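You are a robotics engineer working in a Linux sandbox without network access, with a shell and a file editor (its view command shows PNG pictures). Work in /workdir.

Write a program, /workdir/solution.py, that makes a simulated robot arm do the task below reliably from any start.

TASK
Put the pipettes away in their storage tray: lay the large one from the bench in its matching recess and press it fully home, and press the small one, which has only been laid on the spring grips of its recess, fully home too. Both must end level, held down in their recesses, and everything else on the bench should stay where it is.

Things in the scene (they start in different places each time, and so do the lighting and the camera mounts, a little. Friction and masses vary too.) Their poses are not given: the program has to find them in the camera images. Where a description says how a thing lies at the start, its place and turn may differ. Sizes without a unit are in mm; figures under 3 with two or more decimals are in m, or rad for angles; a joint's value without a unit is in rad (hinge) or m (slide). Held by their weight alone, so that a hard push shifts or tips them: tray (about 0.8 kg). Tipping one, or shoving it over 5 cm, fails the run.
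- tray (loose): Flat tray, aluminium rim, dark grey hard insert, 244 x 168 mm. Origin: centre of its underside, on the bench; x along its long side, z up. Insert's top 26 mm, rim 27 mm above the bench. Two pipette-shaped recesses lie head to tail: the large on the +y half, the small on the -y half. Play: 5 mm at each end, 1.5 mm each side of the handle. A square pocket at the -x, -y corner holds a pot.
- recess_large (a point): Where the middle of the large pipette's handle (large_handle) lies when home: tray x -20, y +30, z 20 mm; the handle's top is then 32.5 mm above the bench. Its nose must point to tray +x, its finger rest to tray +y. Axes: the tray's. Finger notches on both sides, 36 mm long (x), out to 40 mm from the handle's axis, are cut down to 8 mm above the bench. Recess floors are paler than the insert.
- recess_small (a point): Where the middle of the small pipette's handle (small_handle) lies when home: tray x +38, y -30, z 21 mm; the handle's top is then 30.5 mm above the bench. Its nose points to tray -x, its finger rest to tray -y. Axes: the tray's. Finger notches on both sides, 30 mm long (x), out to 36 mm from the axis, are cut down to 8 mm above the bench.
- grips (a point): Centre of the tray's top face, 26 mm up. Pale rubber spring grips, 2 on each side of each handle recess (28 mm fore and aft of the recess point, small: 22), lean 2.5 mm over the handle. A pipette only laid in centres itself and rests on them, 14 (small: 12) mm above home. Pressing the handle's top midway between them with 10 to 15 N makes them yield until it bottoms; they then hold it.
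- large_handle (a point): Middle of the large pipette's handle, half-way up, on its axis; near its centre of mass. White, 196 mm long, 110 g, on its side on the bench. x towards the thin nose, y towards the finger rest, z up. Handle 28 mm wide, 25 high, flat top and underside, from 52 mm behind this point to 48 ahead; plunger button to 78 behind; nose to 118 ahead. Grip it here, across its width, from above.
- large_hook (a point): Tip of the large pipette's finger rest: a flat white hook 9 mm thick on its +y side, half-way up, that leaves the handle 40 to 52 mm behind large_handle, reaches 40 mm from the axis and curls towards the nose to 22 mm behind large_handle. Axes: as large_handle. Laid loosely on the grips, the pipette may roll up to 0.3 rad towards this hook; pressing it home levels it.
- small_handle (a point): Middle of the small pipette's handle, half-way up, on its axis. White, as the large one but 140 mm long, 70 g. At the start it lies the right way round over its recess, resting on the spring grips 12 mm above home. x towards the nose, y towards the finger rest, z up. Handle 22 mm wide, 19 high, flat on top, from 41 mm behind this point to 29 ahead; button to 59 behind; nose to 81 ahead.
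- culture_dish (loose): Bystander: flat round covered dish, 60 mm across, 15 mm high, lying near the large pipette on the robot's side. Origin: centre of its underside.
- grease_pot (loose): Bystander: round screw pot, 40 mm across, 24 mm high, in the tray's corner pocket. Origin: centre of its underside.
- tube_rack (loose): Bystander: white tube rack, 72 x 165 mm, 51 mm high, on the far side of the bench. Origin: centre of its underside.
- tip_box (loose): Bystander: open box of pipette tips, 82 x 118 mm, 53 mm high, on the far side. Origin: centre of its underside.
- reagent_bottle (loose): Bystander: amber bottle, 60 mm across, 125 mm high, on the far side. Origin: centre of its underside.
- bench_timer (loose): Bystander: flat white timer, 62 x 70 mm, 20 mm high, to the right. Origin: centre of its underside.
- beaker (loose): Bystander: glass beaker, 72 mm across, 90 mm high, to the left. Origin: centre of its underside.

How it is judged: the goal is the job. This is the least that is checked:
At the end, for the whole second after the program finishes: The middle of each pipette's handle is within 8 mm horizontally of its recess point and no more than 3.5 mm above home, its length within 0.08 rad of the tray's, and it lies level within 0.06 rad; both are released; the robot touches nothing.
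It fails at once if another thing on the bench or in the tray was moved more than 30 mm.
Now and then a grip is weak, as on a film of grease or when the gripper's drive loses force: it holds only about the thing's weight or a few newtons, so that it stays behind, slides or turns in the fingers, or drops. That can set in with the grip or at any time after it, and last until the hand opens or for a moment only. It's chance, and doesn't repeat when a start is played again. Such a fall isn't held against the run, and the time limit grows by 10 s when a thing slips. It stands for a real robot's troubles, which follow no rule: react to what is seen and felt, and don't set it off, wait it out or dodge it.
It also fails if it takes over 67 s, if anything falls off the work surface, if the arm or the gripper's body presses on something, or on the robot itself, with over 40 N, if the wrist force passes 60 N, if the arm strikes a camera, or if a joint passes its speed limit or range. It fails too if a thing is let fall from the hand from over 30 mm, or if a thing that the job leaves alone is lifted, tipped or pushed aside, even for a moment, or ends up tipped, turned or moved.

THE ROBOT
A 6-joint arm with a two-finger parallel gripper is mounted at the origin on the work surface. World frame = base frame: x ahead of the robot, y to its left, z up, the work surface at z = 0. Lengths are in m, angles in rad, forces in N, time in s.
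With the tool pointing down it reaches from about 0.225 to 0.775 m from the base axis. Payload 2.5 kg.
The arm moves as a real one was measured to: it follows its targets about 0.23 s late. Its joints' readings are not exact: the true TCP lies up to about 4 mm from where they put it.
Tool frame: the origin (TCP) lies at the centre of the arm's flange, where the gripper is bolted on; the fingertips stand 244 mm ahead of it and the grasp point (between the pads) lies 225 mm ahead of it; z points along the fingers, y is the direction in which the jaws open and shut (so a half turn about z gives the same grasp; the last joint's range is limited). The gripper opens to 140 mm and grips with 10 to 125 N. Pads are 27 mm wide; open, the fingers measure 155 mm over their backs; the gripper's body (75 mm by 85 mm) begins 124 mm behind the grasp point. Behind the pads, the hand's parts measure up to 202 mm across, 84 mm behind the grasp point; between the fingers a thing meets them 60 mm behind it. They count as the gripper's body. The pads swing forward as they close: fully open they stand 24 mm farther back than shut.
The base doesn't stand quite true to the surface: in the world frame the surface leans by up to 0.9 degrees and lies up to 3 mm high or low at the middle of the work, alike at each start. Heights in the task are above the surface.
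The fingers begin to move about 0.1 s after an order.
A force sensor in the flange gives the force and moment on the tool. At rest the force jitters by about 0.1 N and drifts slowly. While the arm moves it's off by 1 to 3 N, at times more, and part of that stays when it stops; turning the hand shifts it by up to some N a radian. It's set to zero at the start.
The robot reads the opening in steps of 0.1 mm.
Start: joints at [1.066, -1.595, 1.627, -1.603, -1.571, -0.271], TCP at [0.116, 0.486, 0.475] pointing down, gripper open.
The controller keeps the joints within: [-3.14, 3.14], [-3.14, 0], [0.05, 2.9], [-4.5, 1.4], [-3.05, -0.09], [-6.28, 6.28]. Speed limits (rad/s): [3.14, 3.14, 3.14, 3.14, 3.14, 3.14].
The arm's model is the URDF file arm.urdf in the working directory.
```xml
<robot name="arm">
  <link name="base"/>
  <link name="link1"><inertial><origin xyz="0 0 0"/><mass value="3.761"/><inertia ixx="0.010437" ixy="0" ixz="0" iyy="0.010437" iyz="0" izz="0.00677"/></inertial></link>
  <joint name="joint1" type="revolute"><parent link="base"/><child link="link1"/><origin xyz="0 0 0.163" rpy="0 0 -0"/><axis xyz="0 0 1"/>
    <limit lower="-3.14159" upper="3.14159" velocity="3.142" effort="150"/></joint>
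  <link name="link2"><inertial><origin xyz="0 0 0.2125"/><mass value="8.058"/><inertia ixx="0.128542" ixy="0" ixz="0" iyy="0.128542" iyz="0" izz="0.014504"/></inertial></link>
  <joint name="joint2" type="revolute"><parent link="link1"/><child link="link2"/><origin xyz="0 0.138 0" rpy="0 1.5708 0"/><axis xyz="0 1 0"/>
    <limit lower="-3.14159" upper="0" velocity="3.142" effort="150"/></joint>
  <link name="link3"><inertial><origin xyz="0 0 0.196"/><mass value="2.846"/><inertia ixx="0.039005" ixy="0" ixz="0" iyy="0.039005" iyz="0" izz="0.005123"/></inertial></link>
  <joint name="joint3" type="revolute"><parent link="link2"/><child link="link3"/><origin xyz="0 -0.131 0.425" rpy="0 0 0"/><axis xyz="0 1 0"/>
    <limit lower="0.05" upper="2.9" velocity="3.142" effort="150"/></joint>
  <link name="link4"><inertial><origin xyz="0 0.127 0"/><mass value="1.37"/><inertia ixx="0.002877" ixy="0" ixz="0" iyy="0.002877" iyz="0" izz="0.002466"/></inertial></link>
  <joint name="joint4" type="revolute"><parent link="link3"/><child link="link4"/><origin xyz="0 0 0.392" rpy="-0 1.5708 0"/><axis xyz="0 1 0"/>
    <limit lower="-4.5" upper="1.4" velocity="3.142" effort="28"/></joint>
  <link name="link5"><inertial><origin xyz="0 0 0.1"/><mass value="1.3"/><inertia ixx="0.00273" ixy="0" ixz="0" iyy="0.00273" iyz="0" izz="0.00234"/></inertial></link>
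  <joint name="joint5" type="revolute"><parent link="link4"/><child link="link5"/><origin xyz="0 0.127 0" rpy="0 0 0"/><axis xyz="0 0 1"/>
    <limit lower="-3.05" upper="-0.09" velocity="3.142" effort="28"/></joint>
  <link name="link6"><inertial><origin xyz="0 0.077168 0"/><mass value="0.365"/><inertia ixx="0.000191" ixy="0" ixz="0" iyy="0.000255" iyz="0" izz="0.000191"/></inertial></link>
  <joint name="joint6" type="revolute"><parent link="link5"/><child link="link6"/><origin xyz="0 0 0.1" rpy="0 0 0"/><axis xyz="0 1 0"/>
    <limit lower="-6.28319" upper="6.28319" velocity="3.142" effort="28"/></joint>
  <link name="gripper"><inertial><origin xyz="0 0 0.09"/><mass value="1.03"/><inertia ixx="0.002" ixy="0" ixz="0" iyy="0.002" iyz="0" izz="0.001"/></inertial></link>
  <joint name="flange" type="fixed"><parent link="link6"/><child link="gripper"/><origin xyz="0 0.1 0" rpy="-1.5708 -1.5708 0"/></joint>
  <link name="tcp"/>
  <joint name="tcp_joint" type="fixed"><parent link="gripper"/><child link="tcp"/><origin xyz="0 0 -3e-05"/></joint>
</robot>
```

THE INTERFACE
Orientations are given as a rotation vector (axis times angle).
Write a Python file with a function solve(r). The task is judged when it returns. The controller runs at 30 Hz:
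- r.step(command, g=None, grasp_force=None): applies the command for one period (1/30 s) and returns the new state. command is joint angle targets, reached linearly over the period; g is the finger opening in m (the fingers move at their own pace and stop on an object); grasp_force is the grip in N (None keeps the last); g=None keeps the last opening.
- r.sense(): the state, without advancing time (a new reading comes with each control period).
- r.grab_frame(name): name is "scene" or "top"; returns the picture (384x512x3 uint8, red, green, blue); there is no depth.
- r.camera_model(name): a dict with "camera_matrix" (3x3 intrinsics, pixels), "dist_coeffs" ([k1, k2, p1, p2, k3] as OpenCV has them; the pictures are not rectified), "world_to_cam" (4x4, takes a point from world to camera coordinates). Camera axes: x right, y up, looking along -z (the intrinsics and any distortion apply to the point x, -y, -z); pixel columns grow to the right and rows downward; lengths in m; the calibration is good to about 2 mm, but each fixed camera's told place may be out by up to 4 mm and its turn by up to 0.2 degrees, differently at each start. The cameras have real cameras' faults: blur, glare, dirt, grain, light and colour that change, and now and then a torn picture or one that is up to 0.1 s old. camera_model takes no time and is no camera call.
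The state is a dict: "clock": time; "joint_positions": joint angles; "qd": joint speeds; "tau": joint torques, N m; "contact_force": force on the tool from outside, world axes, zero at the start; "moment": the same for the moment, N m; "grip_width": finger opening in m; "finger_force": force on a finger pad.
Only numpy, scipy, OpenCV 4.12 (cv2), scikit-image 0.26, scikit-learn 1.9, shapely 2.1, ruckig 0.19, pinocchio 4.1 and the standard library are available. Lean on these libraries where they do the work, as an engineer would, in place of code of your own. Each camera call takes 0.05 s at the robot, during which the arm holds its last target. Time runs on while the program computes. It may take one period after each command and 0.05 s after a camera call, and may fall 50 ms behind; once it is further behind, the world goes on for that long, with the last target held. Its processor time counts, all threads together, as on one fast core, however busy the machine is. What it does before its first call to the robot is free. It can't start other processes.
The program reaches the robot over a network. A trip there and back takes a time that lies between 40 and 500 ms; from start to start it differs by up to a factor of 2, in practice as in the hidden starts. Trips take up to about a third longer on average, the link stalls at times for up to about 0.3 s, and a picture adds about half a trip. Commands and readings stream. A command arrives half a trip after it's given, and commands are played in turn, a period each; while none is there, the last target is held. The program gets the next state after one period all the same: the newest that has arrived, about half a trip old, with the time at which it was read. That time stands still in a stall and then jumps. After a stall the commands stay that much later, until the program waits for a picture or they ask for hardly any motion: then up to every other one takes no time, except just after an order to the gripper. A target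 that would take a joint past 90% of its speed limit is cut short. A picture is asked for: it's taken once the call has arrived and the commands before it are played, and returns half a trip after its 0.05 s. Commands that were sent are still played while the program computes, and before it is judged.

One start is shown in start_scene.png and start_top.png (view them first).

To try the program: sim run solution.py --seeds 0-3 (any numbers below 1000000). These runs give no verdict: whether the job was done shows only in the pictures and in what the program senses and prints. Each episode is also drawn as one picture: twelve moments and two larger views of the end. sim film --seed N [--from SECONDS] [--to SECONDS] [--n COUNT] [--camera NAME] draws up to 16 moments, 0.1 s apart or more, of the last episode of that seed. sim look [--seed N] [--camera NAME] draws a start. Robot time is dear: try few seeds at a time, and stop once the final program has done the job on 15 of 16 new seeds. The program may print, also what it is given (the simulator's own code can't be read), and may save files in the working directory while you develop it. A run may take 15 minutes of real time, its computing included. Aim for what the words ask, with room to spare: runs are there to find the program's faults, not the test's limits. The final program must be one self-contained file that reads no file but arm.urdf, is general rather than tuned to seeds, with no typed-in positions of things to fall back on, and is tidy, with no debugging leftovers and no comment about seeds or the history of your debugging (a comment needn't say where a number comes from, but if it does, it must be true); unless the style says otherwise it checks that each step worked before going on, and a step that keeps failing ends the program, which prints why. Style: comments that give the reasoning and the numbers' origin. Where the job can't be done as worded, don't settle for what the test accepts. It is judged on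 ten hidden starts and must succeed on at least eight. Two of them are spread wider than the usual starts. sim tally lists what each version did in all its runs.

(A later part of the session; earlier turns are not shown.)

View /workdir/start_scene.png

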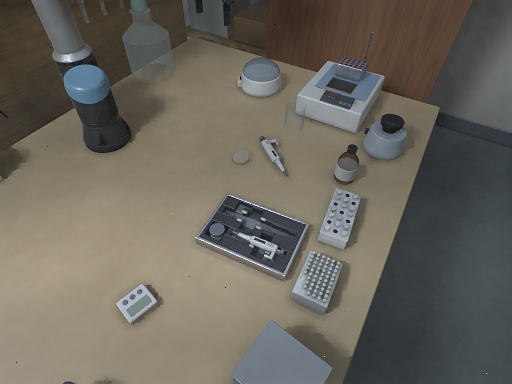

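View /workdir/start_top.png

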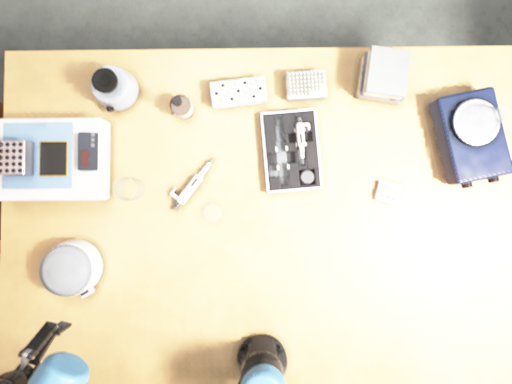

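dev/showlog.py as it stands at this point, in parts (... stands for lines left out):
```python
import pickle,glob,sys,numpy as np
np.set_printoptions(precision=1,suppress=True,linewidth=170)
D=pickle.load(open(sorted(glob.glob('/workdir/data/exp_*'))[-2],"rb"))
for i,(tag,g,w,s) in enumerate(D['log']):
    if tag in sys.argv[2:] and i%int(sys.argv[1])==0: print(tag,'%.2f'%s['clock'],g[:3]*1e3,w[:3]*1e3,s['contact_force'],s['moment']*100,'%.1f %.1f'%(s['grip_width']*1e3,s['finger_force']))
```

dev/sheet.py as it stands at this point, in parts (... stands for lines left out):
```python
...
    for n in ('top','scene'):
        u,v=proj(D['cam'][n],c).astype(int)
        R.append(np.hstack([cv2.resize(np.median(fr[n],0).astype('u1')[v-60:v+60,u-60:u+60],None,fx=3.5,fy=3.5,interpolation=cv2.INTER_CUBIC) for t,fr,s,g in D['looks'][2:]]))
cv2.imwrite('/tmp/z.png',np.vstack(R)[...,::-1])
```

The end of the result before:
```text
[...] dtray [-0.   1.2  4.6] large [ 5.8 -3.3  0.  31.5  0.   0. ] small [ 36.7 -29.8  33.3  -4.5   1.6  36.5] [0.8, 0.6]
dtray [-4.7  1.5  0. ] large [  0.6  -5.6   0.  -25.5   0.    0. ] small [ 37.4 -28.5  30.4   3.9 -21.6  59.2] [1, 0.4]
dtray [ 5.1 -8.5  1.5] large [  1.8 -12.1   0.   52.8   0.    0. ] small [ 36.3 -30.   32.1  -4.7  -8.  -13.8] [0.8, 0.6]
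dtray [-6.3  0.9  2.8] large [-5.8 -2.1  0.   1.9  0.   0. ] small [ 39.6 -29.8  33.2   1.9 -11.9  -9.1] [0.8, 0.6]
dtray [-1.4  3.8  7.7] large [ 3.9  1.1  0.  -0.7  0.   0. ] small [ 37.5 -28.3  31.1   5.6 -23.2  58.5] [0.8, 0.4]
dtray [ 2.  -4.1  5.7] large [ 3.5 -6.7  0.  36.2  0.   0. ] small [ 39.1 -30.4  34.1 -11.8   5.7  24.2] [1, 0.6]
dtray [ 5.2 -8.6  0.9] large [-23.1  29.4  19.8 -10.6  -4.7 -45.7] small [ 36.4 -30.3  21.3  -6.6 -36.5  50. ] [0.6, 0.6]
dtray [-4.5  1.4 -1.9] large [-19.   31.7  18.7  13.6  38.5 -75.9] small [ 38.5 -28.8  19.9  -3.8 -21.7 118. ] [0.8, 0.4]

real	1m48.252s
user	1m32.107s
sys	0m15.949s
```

```bash
cd /workdir; cat > solution.py <<'E'
"""Put two pipettes away in their tray.

The small pipette is pressed home first; its bottoming tells the arm the tray's true height.
The large one is then carried over its recess and seen there, in the hand, in the same pictures
as the tray. That cancels the errors of the cameras and the arm (several mm each, against 1.5 mm
of play). It is laid on the grips, let go and pressed home. Each step is checked by touch or by
sight; after a setback the arm steps back, finds the pipette again and has another try.

Poses are (x, y, z, yaw, pitch, roll) in the bench's frame, in m and rad.
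"""
from dataclasses import dataclass

import cv2
import numpy as np
import pinocchio as pin
from ruckig import InputParameter, Ruckig, Trajectory
from scipy import fft, sparse
from scipy.spatial.transform import Rotation
from shapely.geometry import Point, box
from shapely.ops import unary_union

cv2.setNumThreads(1)        # all threads' time is charged, so more of them only add overhead
MM = 1e-3
PERIOD = 1 / 30


class Setback(Exception):
    """A step didn't work, but another try may."""


class Failure(Exception):
    """The job can't be finished."""


def frame(pose):
    T = np.eye(4)
    T[:3, :3] = Rotation.from_euler("ZYX", pose[3:]).as_matrix()
    T[:3, 3] = pose[:3]
    return T


def pose_of(T):
    return np.r_[T[:3, 3], Rotation.from_matrix(T[:3, :3]).as_euler("ZYX")]


def apply(T, points):
    return np.asarray(points) @ T[:3, :3].T + T[:3, 3]


def wrap(angle):
    return (angle + np.pi) % (2 * np.pi) - np.pi


def at_height(pose, z):
    return np.r_[pose[:2], z, pose[3:]]


# The bench's lean in the base frame, which the task says is alike at each start:
# a plane through five fingertip touches of the bare bench.
BENCH = frame([0, 0, -4 * MM, 0, -0.0101, -0.0032])


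# ------------------------------------------------------------------ shapes
# Sizes in mm. The main ones are the task's; the details (display, nose, recess outlines, rim,
# grips, pot pocket) were measured in rectified camera pictures.

class Shape:
    """Flat faces, each of a named paint whose colour is fitted anew in every picture."""

    def __init__(self):
        self.faces = []

    def face(self, rings, paint, normal=(0, 0, 1), level=None):
        """`level` overrides the height by which faces are put in drawing order."""
        rings = [np.array(ring, float) * MM for ring in rings]
        centre = rings[0].mean(0)
        key = centre if level is None else np.r_[centre[:2], level * MM]
        self.faces.append((rings, paint, np.array(normal, float), centre, key))

    def flat(self, outline, z, paint, level=None):
        for part in getattr(outline, "geoms", [outline]):
            rings = [[(x, y, z) for x, y in ring.coords[:-1]] for ring in [part.exterior, *part.interiors]]
            self.face(rings, paint, level=level)

    def solid(self, a, b, paint):
        """The convex solid between two matching rings of corners."""
        a, b = np.array(a, float), np.array(b, float)
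        inside = (a.mean(0) + b.mean(0)) / 2
        for ring in [a, b] + [np.array([a[i - 1], a[i], b[i], b[i - 1]]) for i in range(len(a))]:
            normal = np.cross(ring[1] - ring[0], ring[2] - ring[1])
            normal *= np.sign(normal @ (ring.mean(0) - inside)) / np.linalg.norm(normal)
            self.face([ring], paint, normal)

    def block(self, x0, x1, y0, y1, thickness, paint):
        corners = [(x0, y0), (x1, y0), (x1, y1), (x0, y1)]
        self.solid(*[[(*c, z) for c in corners] for z in (-thickness / 2, thickness / 2)], paint)

    def cone(self, x0, r0, x1, r1, paint):
        turn = (np.arange(8) + 0.5) * np.pi / 4
        self.solid(*[np.c_[np.full(8, x), r * np.cos(turn), r * np.sin(turn)]
                     for x, r in ((x0, r0), (x1, r1))], paint)

    def finish(self):
        """Pack the faces into arrays. `mix` gives each face's colour from the paints' unknowns;
        paints ending in * are the white plastic, whose shade also depends on the face's normal."""
        faces, self.paints, normals, centres, keys = zip(*self.faces)
        self.normals, self.centres, self.keys = map(np.array, (normals, centres, keys))
        self.points = np.vstack([ring for face in faces for ring in face])
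        ends = iter(np.cumsum([len(ring) for face in faces for ring in face]))
        self.slices = [[slice((end := next(ends)) - len(ring), end) for ring in face] for face in faces]
        self.white = np.char.endswith(self.paints, "*")
        columns = []
        for paint in dict.fromkeys(self.paints):
            painted = np.array(self.paints) == paint
            columns.append(painted)
            if paint.endswith("*"):
                columns.extend(painted * (self.normals - [0, 0, 1]).T)
        self.mix = np.array(columns, np.float32).T
        return self


def pipette_shape(button, back, front, nose, tip, width, height, radii, display, hook):
    """The first five are places along the axis; `hook` is (reach, curl's end, root's end, thickness)."""
    s = Shape()
    w, h, c = width / 2, height / 2, width / 5
    section = [(w, c - h), (w, h - c), (w - c, h), (c - w, h), (-w, h - c), (-w, c - h), (c - w, -h), (w - c, -h)]
    s.solid([(back, *p) for p in section], [(front, *p) for p in section], "handle*")
    s.flat(box(display[0], -2.5, display[1], 2.5), h, "display", level=h + 8)
    s.cone(front, radii[0], nose, radii[1], "nose*")
    s.cone(nose, radii[2], tip, 0.8 * radii[2], "tip")
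    s.cone(button + 11, 3, back, 3, "stem")
    s.cone(button, 0.32 * width, button + 11, 0.32 * width, "button")
    reach, curl, root, thickness = hook
    s.block(back, root, w, reach, thickness, "hook*")
    s.block(root, curl, reach - 5, reach, thickness, "hook*")
    return s.finish()


def tray_shape():
    s = Shape()
    insert = box(-118, -80, 118, 80)
    large = unary_union([box(-103, 19, -72, 41), box(-76, 14.5, 31, 45.5), box(31, 18, 80, 42),
                         box(80, 23, 103, 37), box(-76, 45, -38, 73)])
    small = unary_union([box(79, -39, 102, -21), box(6, -42.5, 83, -17.5), box(-30, -40, 6, -20),
                         box(-48, -36, -30, -24), box(53, -65, 83, -42)])
    notches = unary_union([box(-38, -10, -2, 70), box(23, -66, 53, 6)])
    pocket = box(-107, -63.5, -59, -15.5)
    # The hollows are drawn first; the insert's top, with holes, then hides what can't be seen of them.
    s.flat(insert, 26, "wall", level=-30)
    s.flat(notches, 8, "notch", level=-29)
    s.flat(large, 7.5, "floor", level=-28)
    s.flat(box(-38, 14.5, -2, 45.5), 7.5, "lit floor", level=-27)
    s.flat(small, 11.5, "small floor", level=-26)
    s.flat(insert.difference(unary_union([large, small, notches, pocket])), 26, "insert")
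    corners = np.array([(1, 1), (-1, 1), (-1, -1), (1, -1)])
    for i in range(4):      # the metal glints, so each side has its own paints
        a, b = corners[i - 1], corners[i]
        outer, inner = [a * (122, 84), b * (122, 84)], [b * (116.5, 78.5), a * (116.5, 78.5)]
        s.face([[(*p, 27) for p in outer + inner]], f"rim {i}")
        s.face([[(*p, 0) for p in outer] + [(*p, 27) for p in outer[::-1]]], f"side {i}", (*(a + b) / 2, 0))
    for centre, spacing, paint in (((-20, 30), (28, 15.5), "grip"), ((38, -30), (22, 12.5), "small grip")):
        for x, y in centre + corners * spacing:
            s.flat(box(x - 6, y - 3.2, x + 6, y + 3.2), 27, paint)
    s.flat(Point(-83, -39.5).buffer(20, 4), 31, "pot")
    return s.finish()


@dataclass
class Pipette:
    name: str
    shape: Shape
    home: np.ndarray        # the handle's middle when home, as a pose in the tray's frame
    half_height: float
    raised: float           # how far above home it rests on the grips

    def above_home(self, z):
        return frame(self.home + [0, 0, z, 0, 0, 0])


TRAY = tray_shape()
LARGE = Pipette("large", pipette_shape(-78, -52, 48, 96, 118, 28, 25, (10, 7, 4), (9.5, 38), (40, -22, -40, 9)),
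                np.array([-20 * MM, 30 * MM, 20 * MM, 0, 0, 0]), 12.5 * MM, 14 * MM)
SMALL = Pipette("small", pipette_shape(-59, -41, 29, 64, 81, 22, 19, (7, 4.5, 3), (-8, 18), (30, -19, -33, 6)),
                np.array([38 * MM, -30 * MM, 21 * MM, np.pi, 0, 0]), 9.5 * MM, 12 * MM)


# ------------------------------------------------------------------ sight

class View:
    """One camera's model and its latest picture."""

    def __init__(self, name, model, blur):
        self.name, self.blur = name, blur
        self.K = np.array(model["camera_matrix"], float)
        self.distortion = np.array(model["dist_coeffs"], float)
        self.T = np.diag([1.0, -1, -1, 1]) @ np.array(model["world_to_cam"]) @ BENCH
        self.image = self.clear = None

    def show(self, frames, blockers):
        """Take in frames, with the convex point clouds (the robot's parts) that block the view."""
        image = np.median(frames, axis=0).astype(np.float32)     # drops a torn frame and some grain
        self.image = cv2.undistort(image, self.K, self.distortion) if self.distortion.any() else image
        self.clear = self.unblocked(blockers)

    def unblocked(self, blockers):
        mask = np.ones(self.image.shape[:2], np.uint8)
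        for cloud in blockers:
            cv2.fillConvexPoly(mask, cv2.convexHull(self.project(cloud).round().astype(np.int32)), 0)
        return mask

    def project(self, points):
        p = apply(self.K @ self.T[:3], points)
        return p[:, :2] / np.maximum(p[:, 2:], 0.05)


def paint_faces(bodies, to_pixels, eye, size):
    """Label picture (0 = bench) of (shape, frame) pairs. The cameras look from above,
    so drawing the faces from the lowest up hides the right ones."""
    todo, first = [], 1
    for shape, T in bodies:
        pixels = (to_pixels(apply(T, shape.points)) * 16).round().astype(np.int32)
        facing = ((shape.normals @ T[:3, :3].T) * (eye - apply(T, shape.centres))).sum(1) > 0
        heights = apply(T, shape.keys)[:, 2]
        todo += [(heights[i], first + i, [pixels[s] for s in shape.slices[i]]) for i in np.flatnonzero(facing)]
        first += len(shape.faces)
    labels = np.zeros(size[::-1], np.uint8)
    for _, label, rings in sorted(todo, key=lambda item: item[:2]):
        cv2.fillPoly(labels, rings, int(label), shift=4)
    return labels


class Patch:
    """The part of a view around one body, compared with a drawing of it among the others."""
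    FINE = 4                # drawing pixels per picture pixel
    MARGIN = 6              # picture pixels around the body

    def __init__(self, view, others, shape, T, smear=0):
        """`smear` is an extra blur, in pixels, for a fit that starts far off."""
        self.view, self.others, self.shape, self.smear = view, others, shape, smear
        outline = view.project(apply(T, shape.points))
        limit = np.array(view.image.shape[1::-1])
        self.low = np.clip(outline.min(0).astype(int) - self.MARGIN, 0, limit - 8)
        high = np.clip(outline.max(0).astype(int) + self.MARGIN + 1, self.low + 8, limit)
        self.size = tuple(int(n) for n in high - self.low)
        window = np.s_[self.low[1]:high[1], self.low[0]:high[0]]
        near = np.zeros(self.size[::-1], np.uint8)
        cv2.fillConvexPoly(near, cv2.convexHull((outline - self.low).astype(np.int32)), 1)
        self.mask = cv2.dilate(near, np.ones((2 * self.MARGIN + 1,) * 2, np.uint8)) & view.clear[window]
        self.used = np.flatnonzero(self.mask)
        self.weight = np.ones(len(self.used))
        self.seen = self.pixels(view.image[window])
        self.blue = self.seen[:, 2]
        if not others:
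            # On the bare bench, shadows pull the fit. They only dim the bench's colour, so a
            # change along that colour counts for less than a change of hue.
            bench = np.median(view.image[window], axis=(0, 1)) + 1
            self.seen = self.seen - 0.7 * np.outer(self.seen @ bench, bench) / (bench @ bench)
        mixes = [np.ones((1, 1))] + [s.mix for s, _ in others] + [shape.mix]
        self.mix = sparse.block_diag(mixes).toarray().astype(np.float32)
        self.ramps = np.dstack(np.meshgrid(*[np.linspace(-1, 1, n, dtype=np.float32) for n in self.size]))

    def pixels(self, picture):
        """The pixels in use, as rows. The smear must not spread the robot into them."""
        if self.smear:
            picture = cv2.GaussianBlur(picture * self.mask[..., None], (0, 0), self.smear)
        return picture.reshape(self.mask.size, -1)[self.used].astype(float)

    def labels(self, T):
        return paint_faces(self.others + [(self.shape, T)],
                           lambda p: (self.view.project(p) - self.low + 0.5) * self.FINE - 0.5,
                           np.linalg.inv(self.view.T)[:3, 3], tuple(n * self.FINE for n in self.size))

    def draw(self, T, table):
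        """What the camera would see with the body at T, if the faces had the colours in `table`."""
        sharp = cv2.resize(table.take(self.labels(T), axis=0), self.size, interpolation=cv2.INTER_AREA)
        return self.pixels(np.atleast_3d(cv2.GaussianBlur(sharp, (0, 0), self.view.blur)))

    def compare(self, T):
        """Fit the paints' colours with the body at T, playing down shadows and glints."""
        n, (w, h) = self.FINE, self.size
        labels = self.labels(T).reshape(h, n, w, n).transpose(0, 2, 1, 3).ravel().astype(np.int32)
        share = sparse.csr_matrix((np.full(labels.size, 1 / n ** 2, np.float32), labels,
                                   np.arange(0, labels.size + 1, n * n)), (w * h, len(self.mix)))
        basis = (share @ self.mix).reshape(h, w, -1)
        basis = np.dstack([basis, basis[..., :1] * self.ramps])      # the bench is unevenly lit
        self.basis = self.pixels(cv2.GaussianBlur(basis, (0, 0), self.view.blur))
        for _ in range(2):
            weighted = self.basis * self.weight[:, None]
            self.to_colours = np.linalg.solve(weighted.T @ self.basis + 0.02 * np.eye(basis.shape[2]), weighted.T)
            colours = self.to_colours @ self.seen
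            self.residual = self.seen - self.basis @ colours
            error = np.sqrt((self.residual ** 2).mean(1))
            self.noise = max(2.5 * np.median(error), 4.0)
            self.weight = 1 / (1 + (error / (2 * self.noise)) ** 2)
        self.table = (self.mix @ colours[:-2]).astype(np.float32)

    def slope(self, ahead, behind):
        """Half the drawing's change between two frames, less what new colours would absorb."""
        change = (self.draw(ahead, self.table) - self.draw(behind, self.table)) / 2
        return (change - self.basis @ (self.to_colours @ change)).ravel()

    def match(self, T):
        """(Correlation of the body's white parts with the picture's blue, pixels of them in sight).
        The fitted colours can mimic anything; this shows whether a white thing is really there."""
        table = np.r_[np.zeros(len(self.mix) - len(self.shape.faces)), self.shape.white].astype(np.float32)
        white = self.draw(T, table)[:, 0]
        return (np.corrcoef(white, self.blue)[0, 1], white.sum()) if white.sum() > 5 else (0, 0)


def patches(views, others, shape, pose, smear=0):
    made = [Patch(view, others, shape, frame(pose), smear) for view in views]
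    return [patch for patch in made if len(patch.used) > 100]


def fit(views, others, shape, prior, spread, smears=(2, 1, 0), start=None):
    """Gauss-Newton fit of a body's pose to the views. `spread` is the prior's standard deviation
    (0 holds a coordinate); `smears` go from coarse to fine, to draw the fit in from afar."""
    prior, spread = np.array(prior, float), np.array(spread, float)
    pose = prior.copy() if start is None else np.where(spread > 0, start, prior)
    free = np.flatnonzero(spread)
    step = np.array([1.2 * MM, 1.2 * MM, 1.2 * MM, 0.015, 0.02, 0.06])      # each about 0.4 pixel
    stiffness = (step[free] / spread[free]) ** 2
    for smear in smears:
        slopes = dict.fromkeys(patches(views, others, shape, pose, smear))
        for _ in range(4):
            H, g = np.diag(stiffness), stiffness * ((prior - pose) / step)[free]
            for p in slopes:
                p.compare(frame(pose))
                if slopes[p] is None:
                    slopes[p] = np.array([p.slope(frame(pose + d), frame(pose - d)) for d in np.diag(step)[free]])
                # Neighbouring pixels and the three colours err alike: count 60 values as one.
                weighted = slopes[p] * np.repeat(p.weight, 3) / (60 * p.noise ** 2)
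                H, g = H + weighted @ slopes[p].T, g + weighted @ p.residual.ravel()
            move = np.linalg.solve(H, g)
            pose[free] += step[free] * move / max(1, np.abs(move).max() / 3)
            if np.abs(move).max() < 0.15:
                break
    return pose


def match(views, others, shape, pose):
    """How well a white body at `pose` agrees with the views, from -1 to 1."""
    scores = np.array([p.match(frame(pose)) for p in patches(views, others, shape, pose)]).reshape(-1, 2)
    return scores[:, 0] @ scores[:, 1] / max(scores[:, 1].sum(), 40)


def search(views, bodies, greys, z, ignore=()):
    """Best (score, x, y, yaw) for a plan drawing of `bodies`, by normalised correlation with the
    views' blue, in which white plastic stands out best from the yellowish bench. The views are
    laid on the plane at height z; `greys` gives the paints' brightness relative to the rest."""
    cell, corner, cells = 4 * MM, np.array([0.15, -0.6]), (175, 300)        # the arm's reach ahead
    border = 14 * MM                                                        # of bench around the body
    half = int((np.linalg.norm(bodies[0][0].points[:, :2], axis=1).max() + border) / cell) + 1
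    size = (2 * half + 1,) * 2
    labels = paint_faces(bodies, lambda p: (p[:, :2] / cell + half + 0.5) * 4 - 0.5, [0, 0, 100], (4 * size[0],) * 2)
    table = np.float32([greys.get(paint.split()[0], 0) for paint in sum([s.paints for s, _ in bodies], ("bench",))])
    drawing = cv2.GaussianBlur(cv2.resize(table[labels], size, interpolation=cv2.INTER_AREA), (0, 0), 0.8)
    window = np.float32(cv2.distanceTransform(np.uint8(labels == 0), cv2.DIST_L2, 3) < 4 * border / cell)
    window = cv2.resize(window, size, interpolation=cv2.INTER_AREA)

    padded = [fft.next_fast_len(n + half, real=True) for n in cells[::-1]]
    cell_to_bench = np.array([[cell, 0, corner[0]], [0, cell, corner[1]], [0, 0, z], [0, 0, 1]])
    spectra = []
    for view in views:
        blue = view.image[..., 2]
        if len(ignore):
            blue = np.float32(cv2.inpaint(np.uint8(blue), 1 - view.unblocked(ignore), 2, cv2.INPAINT_TELEA))
        plan = cv2.warpPerspective(cv2.GaussianBlur(np.log(blue + 20), (0, 0), 0.7),
                                   view.K @ view.T[:3] @ cell_to_bench, cells,
                                   flags=cv2.INTER_LINEAR | cv2.WARP_INVERSE_MAP, borderMode=cv2.BORDER_REPLICATE)
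        plan -= plan.mean()
        spectra.append((fft.rfft2(plan, padded), fft.rfft2(plan ** 2, padded)))

    def correlate(spectrum, kernel):
        return fft.irfft2(spectrum * kernel, padded)[half:half + cells[1], half:half + cells[0]]

    best = (-1, 0, 0, 0)
    for degrees in range(-180, 180, 6):
        turn = cv2.getRotationMatrix2D((half, half), -degrees, 1)
        w, t = cv2.warpAffine(window, turn, size), cv2.warpAffine(drawing, turn, size)
        t -= (w * t).sum() / w.sum()
        t *= w / np.sqrt((w * t * t).sum())
        W, T = fft.rfft2(w[::-1, ::-1], padded), fft.rfft2(t[::-1, ::-1], padded)
        score = 0
        for plain, squared in spectra:
            # The added 3 % of contrast keeps blank bench from scoring.
            variance = np.maximum(correlate(squared, W) - correlate(plain, W) ** 2 / w.sum(), 0) + 0.03 ** 2 * w.sum()
            score = score + correlate(plain, T) / np.sqrt(variance) / len(spectra)
        _, top, _, place = cv2.minMaxLoc(score)
        best = max(best, (top, *(corner + np.array(place) * cell), np.radians(degrees)))
    return best


# ------------------------------------------------------------------ the arm

class Arm:
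    """Moves the hand: a frame between the shut fingertips with z up the fingers and y across the jaws."""
    HAND_TO_FLANGE = frame([0, 0, 244 * MM, 0, 0, np.pi])

    def __init__(self, r, model):
        self.r, self.model, self.data = r, model, model.createData()
        self.tcp = model.getFrameId("tcp")
        self.bench = BENCH.copy()
        self.state = r.sense()
        self.q = np.array(self.state["joint_positions"], float)
        self.goal = self.hand
        self.holding = False

    def flange(self, q):
        pin.framesForwardKinematics(self.model, self.data, np.array(q, float))
        return self.data.oMf[self.tcp].homogeneous

    @property
    def hand(self):
        T = self.flange(self.state["joint_positions"])
        return pose_of(np.linalg.inv(self.bench) @ T @ np.linalg.inv(self.HAND_TO_FLANGE))

    def correct_height(self, error):
        """Take note that the hand is `error` lower than it was thought to be."""
        self.bench = self.bench @ frame([0, 0, error, 0, 0, 0])
        self.goal[2] -= error

    def joints_for(self, pose):
        """Newton's method from the last target, which keeps the arm on its branch."""
        wanted, q = self.bench @ frame(pose) @ self.HAND_TO_FLANGE, self.q.copy()
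        for _ in range(20):
            error = pin.log6(pin.SE3(np.linalg.inv(self.flange(q)) @ wanted)).vector
            if np.abs(error).max() < 1e-6:
                if np.all(q > self.model.lowerPositionLimit) and np.all(q < self.model.upperPositionLimit):
                    return q
                break
            q += np.linalg.solve(pin.computeFrameJacobian(self.model, self.data, q, self.tcp), error)
        raise Failure(f"the arm can't reach {np.round(pose[:3], 3)}")

    def step(self, goal=None, opening=None, force=None):
        if goal is not None:
            self.q, self.goal = self.joints_for(goal), np.array(goal)
        self.state = self.r.step(self.q, opening, force)
        # The fingers keep squeezing, so they shut as soon as the 28 mm handle is gone.
        if self.holding and self.state["grip_width"] < 18 * MM:
            self.holding = False
            raise Setback("the pipette slipped out of the fingers")

    def wait_for(self, condition, limit):
        for _ in range(round(limit / PERIOD)):
            self.step()
            if condition():
                return True
        return False

    def settle(self):
        self.wait_for(lambda: np.abs(np.array(self.state["joint_positions"]) - self.q).max() < 1e-3, 1.5)

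    def move(self, *goals, speed=0.5, opening=None):
        """Jerk-limited straight legs. Each starts just before the last ends, which rounds the
        corner by a few mm. Counting a radian as 0.33 m keeps the wrist under its speed limit."""
        start, legs, end = self.goal, [], 0
        for a, b in zip((start,) + goals, goals):
            order, profile = InputParameter(1), Trajectory(1)
            length = max(np.linalg.norm((b - a) * [1, 1, 1, 0.33, 0.33, 0.33]), 1e-5)
            order.current_position, order.target_position = [0], [length]
            order.max_velocity, order.max_acceleration, order.max_jerk = [speed], [2.5 * speed], [16 * speed]
            Ruckig(1).calculate(order, profile)
            begin = end - min(0.25, 0.4 * profile.duration, 0.4 * legs[-1][1].duration) if legs else 0
            legs.append((begin, profile, (b - a) / length))
            end = begin + profile.duration
        for t in np.arange(PERIOD, end + PERIOD, PERIOD):
            self.step(start + sum(way * profile.at_time(np.clip(t - begin, 0, profile.duration))[0][0]
                                  for begin, profile, way in legs), opening)
            opening = None

    def set_fingers(self, opening):
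        self.holding = False
        self.step(opening=opening)
        if not self.wait_for(lambda: abs(self.state["grip_width"] - opening) < 2 * MM, 2):
            raise Setback("the fingers are blocked")

    def feel_down(self, lowest, force):
        """Lower the hand until it meets `force` or reaches `lowest`; return (met, height).

        Hard contact measured 15 to 30 N per mm that the target is ahead of the hand, and is felt
        some 0.3 s late. So the target runs at most 1.5 mm ahead and then only crawls, and stands
        still while the readings do. The force is taken against its value at rest just before."""
        self.settle()
        readings = []
        for _ in range(4):
            self.step()
            readings.append(self.state["contact_force"][2])
        zero, stale = np.mean(readings), 0
        for _ in range(round(15 / PERIOD)):
            z, clock = self.hand[2], self.state["clock"]
            if self.state["contact_force"][2] - zero > force:
                self.step(at_height(self.goal, z + 0.5 * MM))
                return True, z
            if z < lowest + 0.4 * MM:
                return False, z
            speed = 0 if stale > 1 else 6 * MM if z - self.goal[2] < 1.5 * MM else 1.2 * MM
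            self.step(at_height(self.goal, max(self.goal[2] - speed * PERIOD, lowest - 0.5 * MM)))
            stale = stale + 1 if self.state["clock"] == clock else 0
        return False, self.hand[2]

    def blockers(self):
        """Convex point clouds that enclose the robot's parts with a few mm to spare."""
        to_bench = np.linalg.inv(self.bench)
        flange = to_bench @ self.flange(self.state["joint_positions"])
        joints = apply(to_bench, [self.data.oMi[i].translation for i in range(1, 7)])
        ball = np.array([p for p in np.ndindex(3, 3, 3) if p != (1, 1, 1)]) - 1.0
        ball /= np.linalg.norm(ball, axis=1, keepdims=True)
        chain = [*joints, apply(flange, [0, 0, 75 * MM])]
        clouds = []
        for a, b, radius in zip(chain, chain[1:], np.array([75, 90, 60, 50, 50, 50]) * MM):
            past = 30 * MM * (a - b) / np.linalg.norm(a - b)        # a housing juts out behind its joint
            clouds.append(np.vstack([a + past + radius * ball, b + radius * ball]))
        # Each finger, as (height above the tip, half width, thickness beyond the pad's face) in mm.
        gap = self.state["grip_width"] / MM / 2
        for sections in (((-3, 18, 13), (50, 18, 16)), ((45, 22, 24), (115, 25, 62), (150, 25, 50))):
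            for side in (1, -1):
                corners = [(x, side * (gap + y), z) for z, w, out in sections for x in (w, -w) for y in (-4, out)]
                clouds.append(apply(frame(self.hand), np.array(corners) * MM))
        return clouds


# ------------------------------------------------------------------ the job

TIME_LIMIT = 67
TRIES = 5
MATCH = 0.5                 # least match() of a pipette that is really there
# Where the fingertips take the large handle: 3 mm forward keeps them off the hook's curl, and 6.5 mm
# below the middle keeps them above the bench and, once it is laid in, above the insert.
GRASP = frame([3 * MM, 0, -6.5 * MM, 0, 0, 0])
GRIP_FORCE = 30
OPEN = 56 * MM              # 14 mm spare each side of the handle, yet well short of the dish
TRAVEL_HEIGHT = 100 * MM    # of the empty hand
CARRY_HEIGHT = 72 * MM      # of the handle's middle: its underside clears the 53 mm tip box
HOVER = 32 * MM             # above home, for the look in the hand: 8 mm over the tray's tallest part
PRESS_FORCE = 20            # the grips yield at 10 to 15 N, so this is only met at the bottom


class Job:
    def __init__(self, r, model):
        self.r, self.arm = r, Arm(r, model)
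        # The blurs (pixels) are those with which the drawings best matched each camera's pictures.
        self.views = [View(name, r.camera_model(name), blur) for name, blur in (("top", 0.9), ("scene", 0.55))]
        self.tray = None
        self.small = SMALL.above_home(SMALL.raised)     # in the tray's frame
        self.in_hand = None                             # the large pipette in the hand's frame
        self.side_error = 0     # how far along tray y the hand must go beyond a place as it is seen

    # -------- looking

    def look(self):
        self.arm.settle()
        for view in self.views:
            view.show([self.r.grab_frame(view.name) for _ in range(3)], self.arm.blockers())

    def in_tray(self, T):
        return frame(self.tray) @ T

    def from_home(self, pipette, pose):
        """A pose as seen from the pipette's home."""
        return pose_of(np.linalg.inv(self.in_tray(frame(pipette.home))) @ frame(pose))

    def over_tray(self, points, margin):
        local = apply(np.linalg.inv(frame(self.tray)), points)
        return np.any(np.all(np.abs(local[..., :2]) < np.array([122, 84]) * MM + margin, axis=-1))

    def backdrop(self, pose):
        """The bodies to draw behind the large pipette."""
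        if not self.over_tray(apply(frame(pose), LARGE.shape.points), 15 * MM):
            return []
        return [(TRAY, frame(self.tray)), (SMALL.shape, self.in_tray(self.small))]

    def fit_tray(self, views, pose, smears, others=()):
        for smear in smears:
            bodies = [(SMALL.shape, frame(pose) @ self.small), *others]
            pose = fit(views, bodies, TRAY, pose, [0.02, 0.02, 0, 0.2, 0, 0], [smear])
        return pose

    def find_tray(self):
        """Find the tray, and shift each camera's model so that both see it at their mean."""
        greys = {"bench": 0.6, "rim": 0.7, "grip": 0.8, "pot": 0.5, "floor": 0.2,
                 "handle*": 1.2, "nose*": 1.2, "hook*": 1.2}
        score, x, y, yaw = search(self.views[:1], [(TRAY, np.eye(4)), (SMALL.shape, self.small)], greys, 26 * MM)
        poses = [self.fit_tray([view], [x, y, 0, yaw, 0, 0], (2, 1, 0)) for view in self.views]
        # The cameras' stated errors allow some 20 mm between them at the very most.
        if score < 0.4 or np.linalg.norm((poses[0] - poses[1])[:2]) > 22 * MM or abs(poses[0][3] - poses[1][3]) > 0.04:
            raise Setback("the tray isn't to be seen clearly")
        self.tray = np.mean(poses, axis=0)
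        for view, pose in zip(self.views, poses):
            view.T = view.T @ frame(pose) @ np.linalg.inv(frame(self.tray))

    def fit_large(self, prior, spread, smears=(2, 1, 0), start=None):
        """(match, pose) of the large pipette near `prior`."""
        others = self.backdrop(prior)
        pose = fit(self.views, others, LARGE.shape, prior, spread, smears, start)
        return match(self.views, others, LARGE.shape, pose), pose

    def find_large(self, fallen):
        """Search the bench for the large pipette; if it may have fallen, the top of the tray too."""
        greys = {"handle*": 1, "nose*": 1, "hook*": 1, "display": -0.3}
        small = apply(self.in_tray(self.small), SMALL.shape.points * [1.1, 1.3, 1.3])
        found = []
        for z in (LARGE.half_height, 26 * MM + LARGE.half_height)[:1 + fallen]:
            _, x, y, yaw = search(self.views, [(LARGE.shape, np.eye(4))], greys, z + 6 * MM, [small])
            prior = np.array([x, y, z, yaw, 0, 0])
            # Clear of the tray it can only lie flat.
            loose = fallen and bool(self.backdrop(prior))
            found.append(self.fit_large(prior, [0.02, 0.02, 0.015, 0.2, 0.2, 0.2] if loose else
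                                        [0.02, 0.02, 0.002, 0.2, 0, 0], (2, 2, 1, 0) if loose else (2, 1, 0)))
        score, pose = max(found, key=lambda item: item[0])
        if score < MATCH:
            raise Setback("the large pipette isn't to be seen")
        return pose

    def see_in_recess(self, pipette, heights):
        """The pipette's pose from its home if it is seen over its recess, starting from each of
        the likely `heights` above home in turn; else None."""
        others = [(TRAY, frame(self.tray))] + [(SMALL.shape, self.in_tray(self.small))] * (pipette is LARGE)
        for z in heights:
            prior = pose_of(self.in_tray(pipette.above_home(z)))
            pose = fit(self.views, others, pipette.shape, prior, [0.006, 0.004, 0.006, 0.05, 0.05, 0.1], (1.5, 0))
            off = self.from_home(pipette, pose)
            # The play (5 mm, 1.5 mm) with the fit's error on top; on the grips it may also rock.
            if (np.all(np.abs(off[:5]) < [7 * MM, 4.5 * MM, pipette.raised + 5 * MM, 0.06, 0.12])
                    and match(self.views, others, pipette.shape, pose) > MATCH):
                return off
        return None

    def see_in_hand(self):
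        """Measure the held pipette's place in the hand; return whether it has slid or turned."""
        self.look()
        hand = frame(self.arm.hand)
        expected = pose_of(hand @ self.in_hand)
        for pitch in (0, 0.25, -0.25, 0.5, -0.5):       # the pads leave it free to turn only this way
            score, pose = self.fit_large(expected + [0, 0, 0, 0, pitch, 0], [0.01, 0.01, 0.004, 0.005, 0.15, 0])
            if score > MATCH:
                break
        else:
            raise Setback("the pipette isn't to be seen in the hand")
        slipped = abs(pose[2] - expected[2]) > 5 * MM or abs(pose[4] - expected[4]) > 0.06
        if not slipped:     # then the arm knows its height and pitch better than the cameras do
            _, pose = self.fit_large(expected, [0.01, 0.01, 0, 0.005, 0, 0], [0], start=pose)
        self.in_hand = np.linalg.inv(hand) @ frame(pose)
        return slipped

    # -------- handling

    def hand_pose(self, T):
        """The pose for a hand frame, with the turn that is nearest the tray's."""
        pose = pose_of(T)
        pose[3] = self.tray[3] + wrap(pose[3] - self.tray[3])
        return pose

    def go_down_to(self, goal, opening):
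        """Bring the empty hand to `goal` from above."""
        arm = self.arm
        if np.linalg.norm((goal - arm.goal)[:2]) < 15 * MM:
            arm.move(at_height(goal, max(goal[2], arm.goal[2])), goal, speed=0.3, opening=opening)
        else:
            height = np.clip(arm.goal[2], TRAVEL_HEIGHT, 140 * MM)      # from afar, over the 125 mm bottle
            arm.move(at_height(arm.goal, max(arm.goal[2], height)), at_height(goal, height), goal, opening=opening)

    def step_back(self):
        """Take the hand towards the base, where it hides nothing from either camera."""
        arm = self.arm
        bearing = np.arctan2(arm.goal[1], arm.goal[0])
        arm.move(at_height(arm.goal, max(arm.goal[2], TRAVEL_HEIGHT)),
                 np.array([0.27 * np.cos(bearing), 0.27 * np.sin(bearing), 0.15, arm.goal[3], 0, 0]))

    def press(self, pipette, tolerance):
        """Press the handle's middle with the shut fingertips; return how far above home it stopped."""
        top = pipette.home[2] + pipette.half_height
        start = top + pipette.raised + tolerance + 2 * MM       # rolled, its edge stands 2 mm higher
        self.go_down_to(self.hand_pose(self.in_tray(frame(
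            [pipette.home[0], pipette.home[1] + self.side_error, start, 0, 0, 0]))), 0)
        met, z = self.arm.feel_down(top - 8 * MM, PRESS_FORCE)
        self.arm.move(at_height(self.arm.goal, start), speed=0.3)
        if not met or abs(z - top) > tolerance:
            raise Setback(f"the {pipette.name} pipette didn't bottom: stopped {(z - top) / MM:.1f} mm above home")
        return z - top

    def pick(self, pose, fallen):
        arm = self.arm
        held = np.r_[pose[:4], np.clip(pose[4], -0.3, 0.3), 0]          # the pads will square up a roll
        if not self.backdrop(pose):
            held[2] = LARGE.half_height
        goal = self.hand_pose(frame(held) @ GRASP)
        opening = OPEN
        if self.over_tray(goal[:3], 45 * MM):
            opening = 46 * MM                                           # less room for the fingers here
            goal[:3] += self.side_error * frame(self.tray)[:3, 1]
        if fallen:
            # It may lie against anything now, so the fingers feel their way down past the handle.
            self.go_down_to(at_height(goal, max(goal[2] + 16 * MM, 36 * MM * self.over_tray(goal[:3], 35 * MM))), opening)
            met, z = arm.feel_down(max(goal[2], 6 * MM), 4)
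            if met:
                if z > goal[2] + 11 * MM:                               # under 8 mm of handle to hold
                    raise Setback("something is in the fingers' way")
                arm.move(at_height(arm.goal, z + 2 * MM))               # the pads advance as they shut
        else:
            self.go_down_to(goal, opening)
        arm.settle()
        arm.step(opening=0, force=GRIP_FORCE)
        arm.wait_for(lambda: arm.state["grip_width"] < 33 * MM, 1.5)
        arm.wait_for(lambda: False, 0.3)
        if not 21 * MM < arm.state["grip_width"] < 31 * MM:
            arm.set_fingers(opening)
            raise Setback("the fingers didn't close on the handle")
        arm.holding = True
        self.in_hand = np.linalg.inv(frame(at_height(goal, arm.goal[2]))) @ frame(held)
        lifted = at_height(arm.goal, arm.goal[2] + CARRY_HEIGHT - held[2])
        arm.move(lifted, speed=0.2)

    def hand_for(self, pipette_frame):
        """The hand pose that puts the held pipette at a frame."""
        goal = self.hand_pose(pipette_frame @ np.linalg.inv(self.in_hand))
        if abs(goal[4]) > 0.4:      # beyond this the tilted pads would dig into the tray
            raise Setback("the pipette has turned too far in the fingers")
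        return goal

    def carry(self):
        """Check the pipette after the lift, and take it over its recess."""
        before = self.in_hand
        if self.see_in_hand():
            print("The pipette has shifted in the fingers; allowing for it.")
        else:
            self.in_hand = before       # the cameras are only matched to each other at the tray
        self.arm.move(self.hand_for(self.in_tray(LARGE.above_home(CARRY_HEIGHT - LARGE.home[2]))),
                      self.hand_for(self.in_tray(LARGE.above_home(HOVER))), speed=0.3)

    def lay(self):
        """Line the pipette up with its recess by sight, lower it on to the grips and let go."""
        arm = self.arm
        for _ in range(4):
            if self.see_in_hand():
                print("The pipette has shifted in the fingers; allowing for it.")
            hover = self.hand_for(self.in_tray(LARGE.above_home(HOVER)))
            if np.linalg.norm((hover - arm.goal)[:3]) > 8 * MM or abs(hover[4] - arm.goal[4]) > 0.05:
                arm.move(hover, speed=0.2)      # a big correction gets a second look
                continue
            resting = self.hand_for(self.in_tray(LARGE.above_home(LARGE.raised)))
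            # On the insert's top instead of the grips it would stop 4.5 mm higher.
            arm.move(at_height(resting, resting[2] + 7 * MM), speed=0.2)
            _, z = arm.feel_down(resting[2] - 1 * MM, 5)
            if z < resting[2] + 3 * MM:
                break
            arm.move(hover, speed=0.2)
        else:
            raise Setback("the pipette won't go into its recess")
        self.side_error = self.from_home(LARGE, resting)[1]
        arm.set_fingers(44 * MM)
        arm.move(at_height(arm.goal, 75 * MM), speed=0.3)
        arm.set_fingers(0)
        self.look()
        if self.see_in_recess(LARGE, [LARGE.raised]) is None:
            raise Setback("the pipette doesn't lie on its grips")

    def put_down(self):
        """Set a badly held pipette on whatever is below it, so that it can be taken afresh."""
        arm = self.arm
        floor = 26 * MM * self.over_tray(arm.goal[:3], 10 * MM)
        # An end that hangs down just swings up again; only the handle's contact is hard.
        arm.move(np.r_[arm.goal[:2], min(arm.goal[2], floor + 25 * MM), arm.goal[3], 0, 0], speed=0.08)
        arm.feel_down(floor + 6 * MM, 8)
        arm.set_fingers(46 * MM)

    # -------- the whole

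    def persist(self, action):
        for tries_left in (2, 1, 0):
            try:
                return action()
            except Setback as setback:
                if not tries_left:
                    raise Failure(setback) from None
                print(f"Setback: {setback}.")

    def survey(self):
        self.look()
        self.find_tray()
        return self.find_large(fallen=False)

    def seat_small(self):
        # The arm's height isn't yet known better than the 4 mm the task gives.
        self.arm.correct_height(self.press(SMALL, 5 * MM))
        self.small = SMALL.above_home(0)

    def take_stock(self):
        """With the arm out of the way: (large pipette's pose, its pose from home or None)."""
        self.look()
        self.tray = self.fit_tray(self.views, self.tray, (1,))      # it may have been nudged
        off = self.see_in_recess(LARGE, [0, LARGE.raised])
        if off is None:
            pose = self.find_large(fallen=True)
            return pose, None
        return pose_of(self.in_tray(frame(LARGE.home)) @ frame(off)), off

    def run(self):
        large, off = self.persist(self.survey), None
        self.persist(self.seat_small)
        jammed = False
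        for attempt in range(TRIES):
            pressed = False
            try:
                # One that has fallen into its recess only needs the press, unless that has just failed.
                if off is None or (jammed and off[2] > 5 * MM):
                    jammed = False
                    self.pick(large, fallen=attempt > 0)
                    self.carry()
                    self.lay()
                jammed = True
                self.press(LARGE, 2 * MM)
                jammed, pressed = False, True
            except Setback as setback:
                print(f"Setback at {self.arm.state['clock']:.0f} s: {setback}.")
                if self.arm.holding:
                    try:
                        self.put_down()
                    except Setback as further:
                        print(f"Setback: {further}.")
            if pressed and TIME_LIMIT - 6 < self.arm.state["clock"] < TIME_LIMIT:
                self.arm.settle()
                return "Both pipettes were felt to bottom; there is no time for a last look."
            self.step_back()
            large, off = self.persist(self.take_stock)
            # Touch has the finer say on height; sight shows that neither has sprung back up.
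            if pressed and off is not None and off[2] < LARGE.raised / 3:
                small = self.see_in_recess(SMALL, [0, SMALL.raised])
                if small is not None and small[2] < SMALL.raised / 2:
                    return "Both pipettes are home."
                self.persist(self.seat_small)
        raise Failure(f"the pipettes aren't both home after {TRIES} tries")


def solve(r):
    job = Job(r, pin.buildModelFromUrdf("arm.urdf"))
    try:
        print(job.run())
    except Failure as failure:
        print(f"Stopped: {failure}.")
E
cat > dev/offline.py <<'E'
import sys,time,os; sys.path.insert(0,'/workdir'); os.chdir('/workdir')
from common import *
import solution as S
from solution import *
np.set_printoptions(precision=1,suppress=True,linewidth=170)
model=pin.buildModelFromUrdf('arm.urdf')
class R:
    def __init__(s,D): s.D=D; s.st=dict(joint_positions=[1.066,-1.595,1.627,-1.603,-1.571,-.271],grip_width=.14,clock=0)
    def camera_model(s,n): return s.D['cam'][n]
    def sense(s): return s.st
def show(J,fr,st=None):
    if st: J.arm.state=st
    for v in J.views: v.show(fr[v.name],J.arm.blockers())
def start(D,fr):
    J=Job(R(D),model); J.look=lambda:None; show(J,fr); t=time.process_time(); L=J.survey()
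    per=[fit([v],[],LARGE.shape,at_height(L,.0125),[.02,.02,0,.2,0,0]) for v in J.views]
    print('tray',J.tray*1e3,'L',L*1e3,'d',(per[1]-per[0])[[0,1,3]]*1e3,'match %.2f t %.2f'%(match(J.views,[],LARGE.shape,L),time.process_time()-t),'small',J.see_in_recess(SMALL,[.012])*1e3); return J
if __name__=='__main__':
  for D in load(): start(D,D['fr'])
  rows=[]
  for f in sorted(glob.glob('data/exp_*'))[1:]:
    D=pickle.load(open(f,'rb')); J=start(D,D['looks'][0][1]); J.small=SMALL.above_home(0); row=[]
    for tag,fr,st,g in D['looks'][1:]:
        show(J,fr,st); t=time.process_time()
        if tag in('hover','laid'):
            h=J.arm.hand; e=np.r_[h[:2],h[2]+.0075,J.tray[3],0,0]
            sc,p=J.fit_large(e,[.01,.01,.004,.005,.15,0]); sc2,p2=J.fit_large(e,[.01,.01,0,.005,0,0],[0],p)
            print(tag,J.from_home(LARGE,e)*1e3,sc,J.from_home(LARGE,p)*1e3,sc2,J.from_home(LARGE,p2)*1e3)
        if tag in('free','end'): print(tag,J.see_in_recess(LARGE,[.014 if tag=='free' else 0])*1e3,J.see_in_recess(SMALL,[0])*1e3)
        if tag=='end': print('  search',J.from_home(LARGE,J.find_large(True))*1e3)
        print('  t %.2f'%(time.process_time()-t),'tray refit',(J.fit_tray(J.views,J.tray,(1,))-J.tray)*1e3)
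        if tag in('over','hover'):
          for v in J.views:
            im=v.image.astype('u1').copy(); cs,_=cv2.findContours(1-v.clear,cv2.RETR_LIST,1); im=cv2.resize(im,None,fx=3,fy=3); cv2.drawContours(im,[c*3+1 for c in cs],-1,(255,0,0))
            u,w=(v.project(J.arm.hand[None,:3])[0]*3).astype(int); row.append(np.pad(im,((300,300),(300,300),(0,0)))[w+20:w+450,u+100:u+500])
    rows.append(np.hstack(row))
  cv2.imwrite('/tmp/z.png',np.vstack(rows)[...,::-1])
E
cd dev; OMP_NUM_THREADS=1 python offline.py
```

View /tmp/z.png

```text
tray [ 606.4 -214.     0.    58.5    0.     0. ] L [  590.5   101.8     9.8 -1926.      0.      0. ] d [ 2.4 -3.5  1.7] match 0.69 t 1.38 small [  1.3  -0.4  11.7  -2.6 -13.8   5.7]
tray [ 569.   127.4    0.  -286.9    0.     0. ] L [  489.1  -262.8     9.4 -2527.1     0.      0. ] d [ 3.  -3.4 -5.1] match 0.59 t 1.08 small [-0.1 -1.6  9.5 -3.9  2.8 67.3]
tray [ 602.9 -229.7    0.   313.7    0.     0. ] L [  595.4    97.2    11.4 -1472.9     0.      0. ] d [ 0.6 -3.3 -0.2] match 0.60 t 1.22 small [ 1.4  0.  10.8 -1.1  3.6 -7.1]
tray [ 482.6  228.4    0.  -342.1    0.     0. ] L [ 460.6  -40.    11.3 -851.8    0.     0. ] d [ 0.2 -2.8 11.6] match 0.68 t 1.06 small [ -1.5  -0.8  10.9   8.6 -15.7  14.1]
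tray [ 571.9  226.8    0.  -297.1    0.     0. ] L [  657.9   -63.6    10.8 -1704.2     0.      0. ] d [  0.6  -4.2 -11.7] match 0.68 t 1.08 small [-0.1 -2.  10.7 -1.3  1.8 28.3]
tray [ 595.7 -192.4    0.  -150.8    0.     0. ] L [  440.7   267.1    11.2 -2007.7     0.      0. ] d [ 1.5 -1.3  9.4] match 0.60 t 1.10 small [ -1.3   0.   12.7  -7.6 -12.5  -5.2]
tray [ 603.  -229.6    0.   314.4    0.     0. ] L [  595.5    96.6    12.2 -1468.7     0.      0. ] d [ 0.2 -2.4  5.9] match 0.59 t 1.29 small [ 1.5  0.  10.8 -0.2 -7.3  0.1]
  t 0.00 tray refit [ 0.6 -0.1  0.   0.4  0.   0. ]
hover [ 0.   0.9 26.9 -0.   0.   0. ] 0.5644585685993314 [-2.7  2.7 28.7 -0.5 52.1 -0. ] 0.5849025808477513 [-3.2  2.5 26.9  0.1  0.   0. ]
  t 0.31 tray refit [ 0.6 -0.6  0.  -0.3  0.   0. ]
laid [-0.1  0.6 10.8 -0.   0.   0. ] 0.5994233945641547 [-2.7  1.7 12.4 -1.  26.8 -0. ] 0.6295677226175426 [-3.3  1.9 10.8 -0.9  0.   0. ]
  t 0.32 tray refit [-0.   0.9  0.  -5.5  0.   0. ]
free [-2.   1.6 13.6 -7.8 24.5 -9. ] [  1.6  -1.8  -0.1 -29.2  10.   94.6]
  t 0.33 tray refit [-0.1  1.4  0.  -7.4  0.   0. ]
end [ -3.2   1.7   0.2 -19.6   2.2 -83.9] [  1.6  -2.4  -0.9 -20.1  12.7  71.6]
  search [ -3.    2.2  -0.5 -14.6  10.7 -64.1]
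  t 1.45 tray refit [-0.3  1.7  0.  -5.4  0.   0. ]
tray [ 569.1  127.3    0.  -285.7    0.     0. ] L [  489.4  -262.6     9.5 -2528.      0.      0. ] d [ 3.4 -3.7 -3.3] match 0.59 t 1.19 small [ 0.  -1.6  9.5 -5.6  2.1 66.8]
  t 0.00 tray refit [-0.6  0.1  0.   0.9  0.   0. ]
hover [-0.7  0.7 28.3 -0.   0.   0. ] 0.7895046759605615 [ 1.1 -1.1 30.4 -0.3 62.8  0. ] 0.7661635629960553 [ 1.9 -1.2 28.3 -2.8  0.   0. ]
  t 0.28 tray refit [0.1 0.1 0.  0.1 0.  0. ]
laid [-0.8  1.1 10.9 -0.   0.   0. ] 0.7836558131078463 [ 1.8 -2.1 15.8 -1.7 40.6  0. ] 0.7863330607218023 [ 1.7 -1.6 10.9 -2.9  0.   0. ]
  t 0.27 tray refit [-0.1 -0.1  0.  -1.1  0.   0. ]
free [  0.6   0.8  11.8 -12.5  12.5 -37.4] [ -0.8  -1.   -1.4  -5.4 -10.3  63.7]
  t 0.31 tray refit [-0.   0.4  0.  -0.6  0.   0. ]
end [  0.3   1.3  -1.6   7.5  28.4 -80.8] [ -0.8  -1.   -1.5  -7.1 -14.3  60.5]
  search [   0.7    0.5   -0.3    2.9   28.  -100.1]
  t 1.70 tray refit [-0.1 -0.1  0.   1.8  0.   0. ]
```

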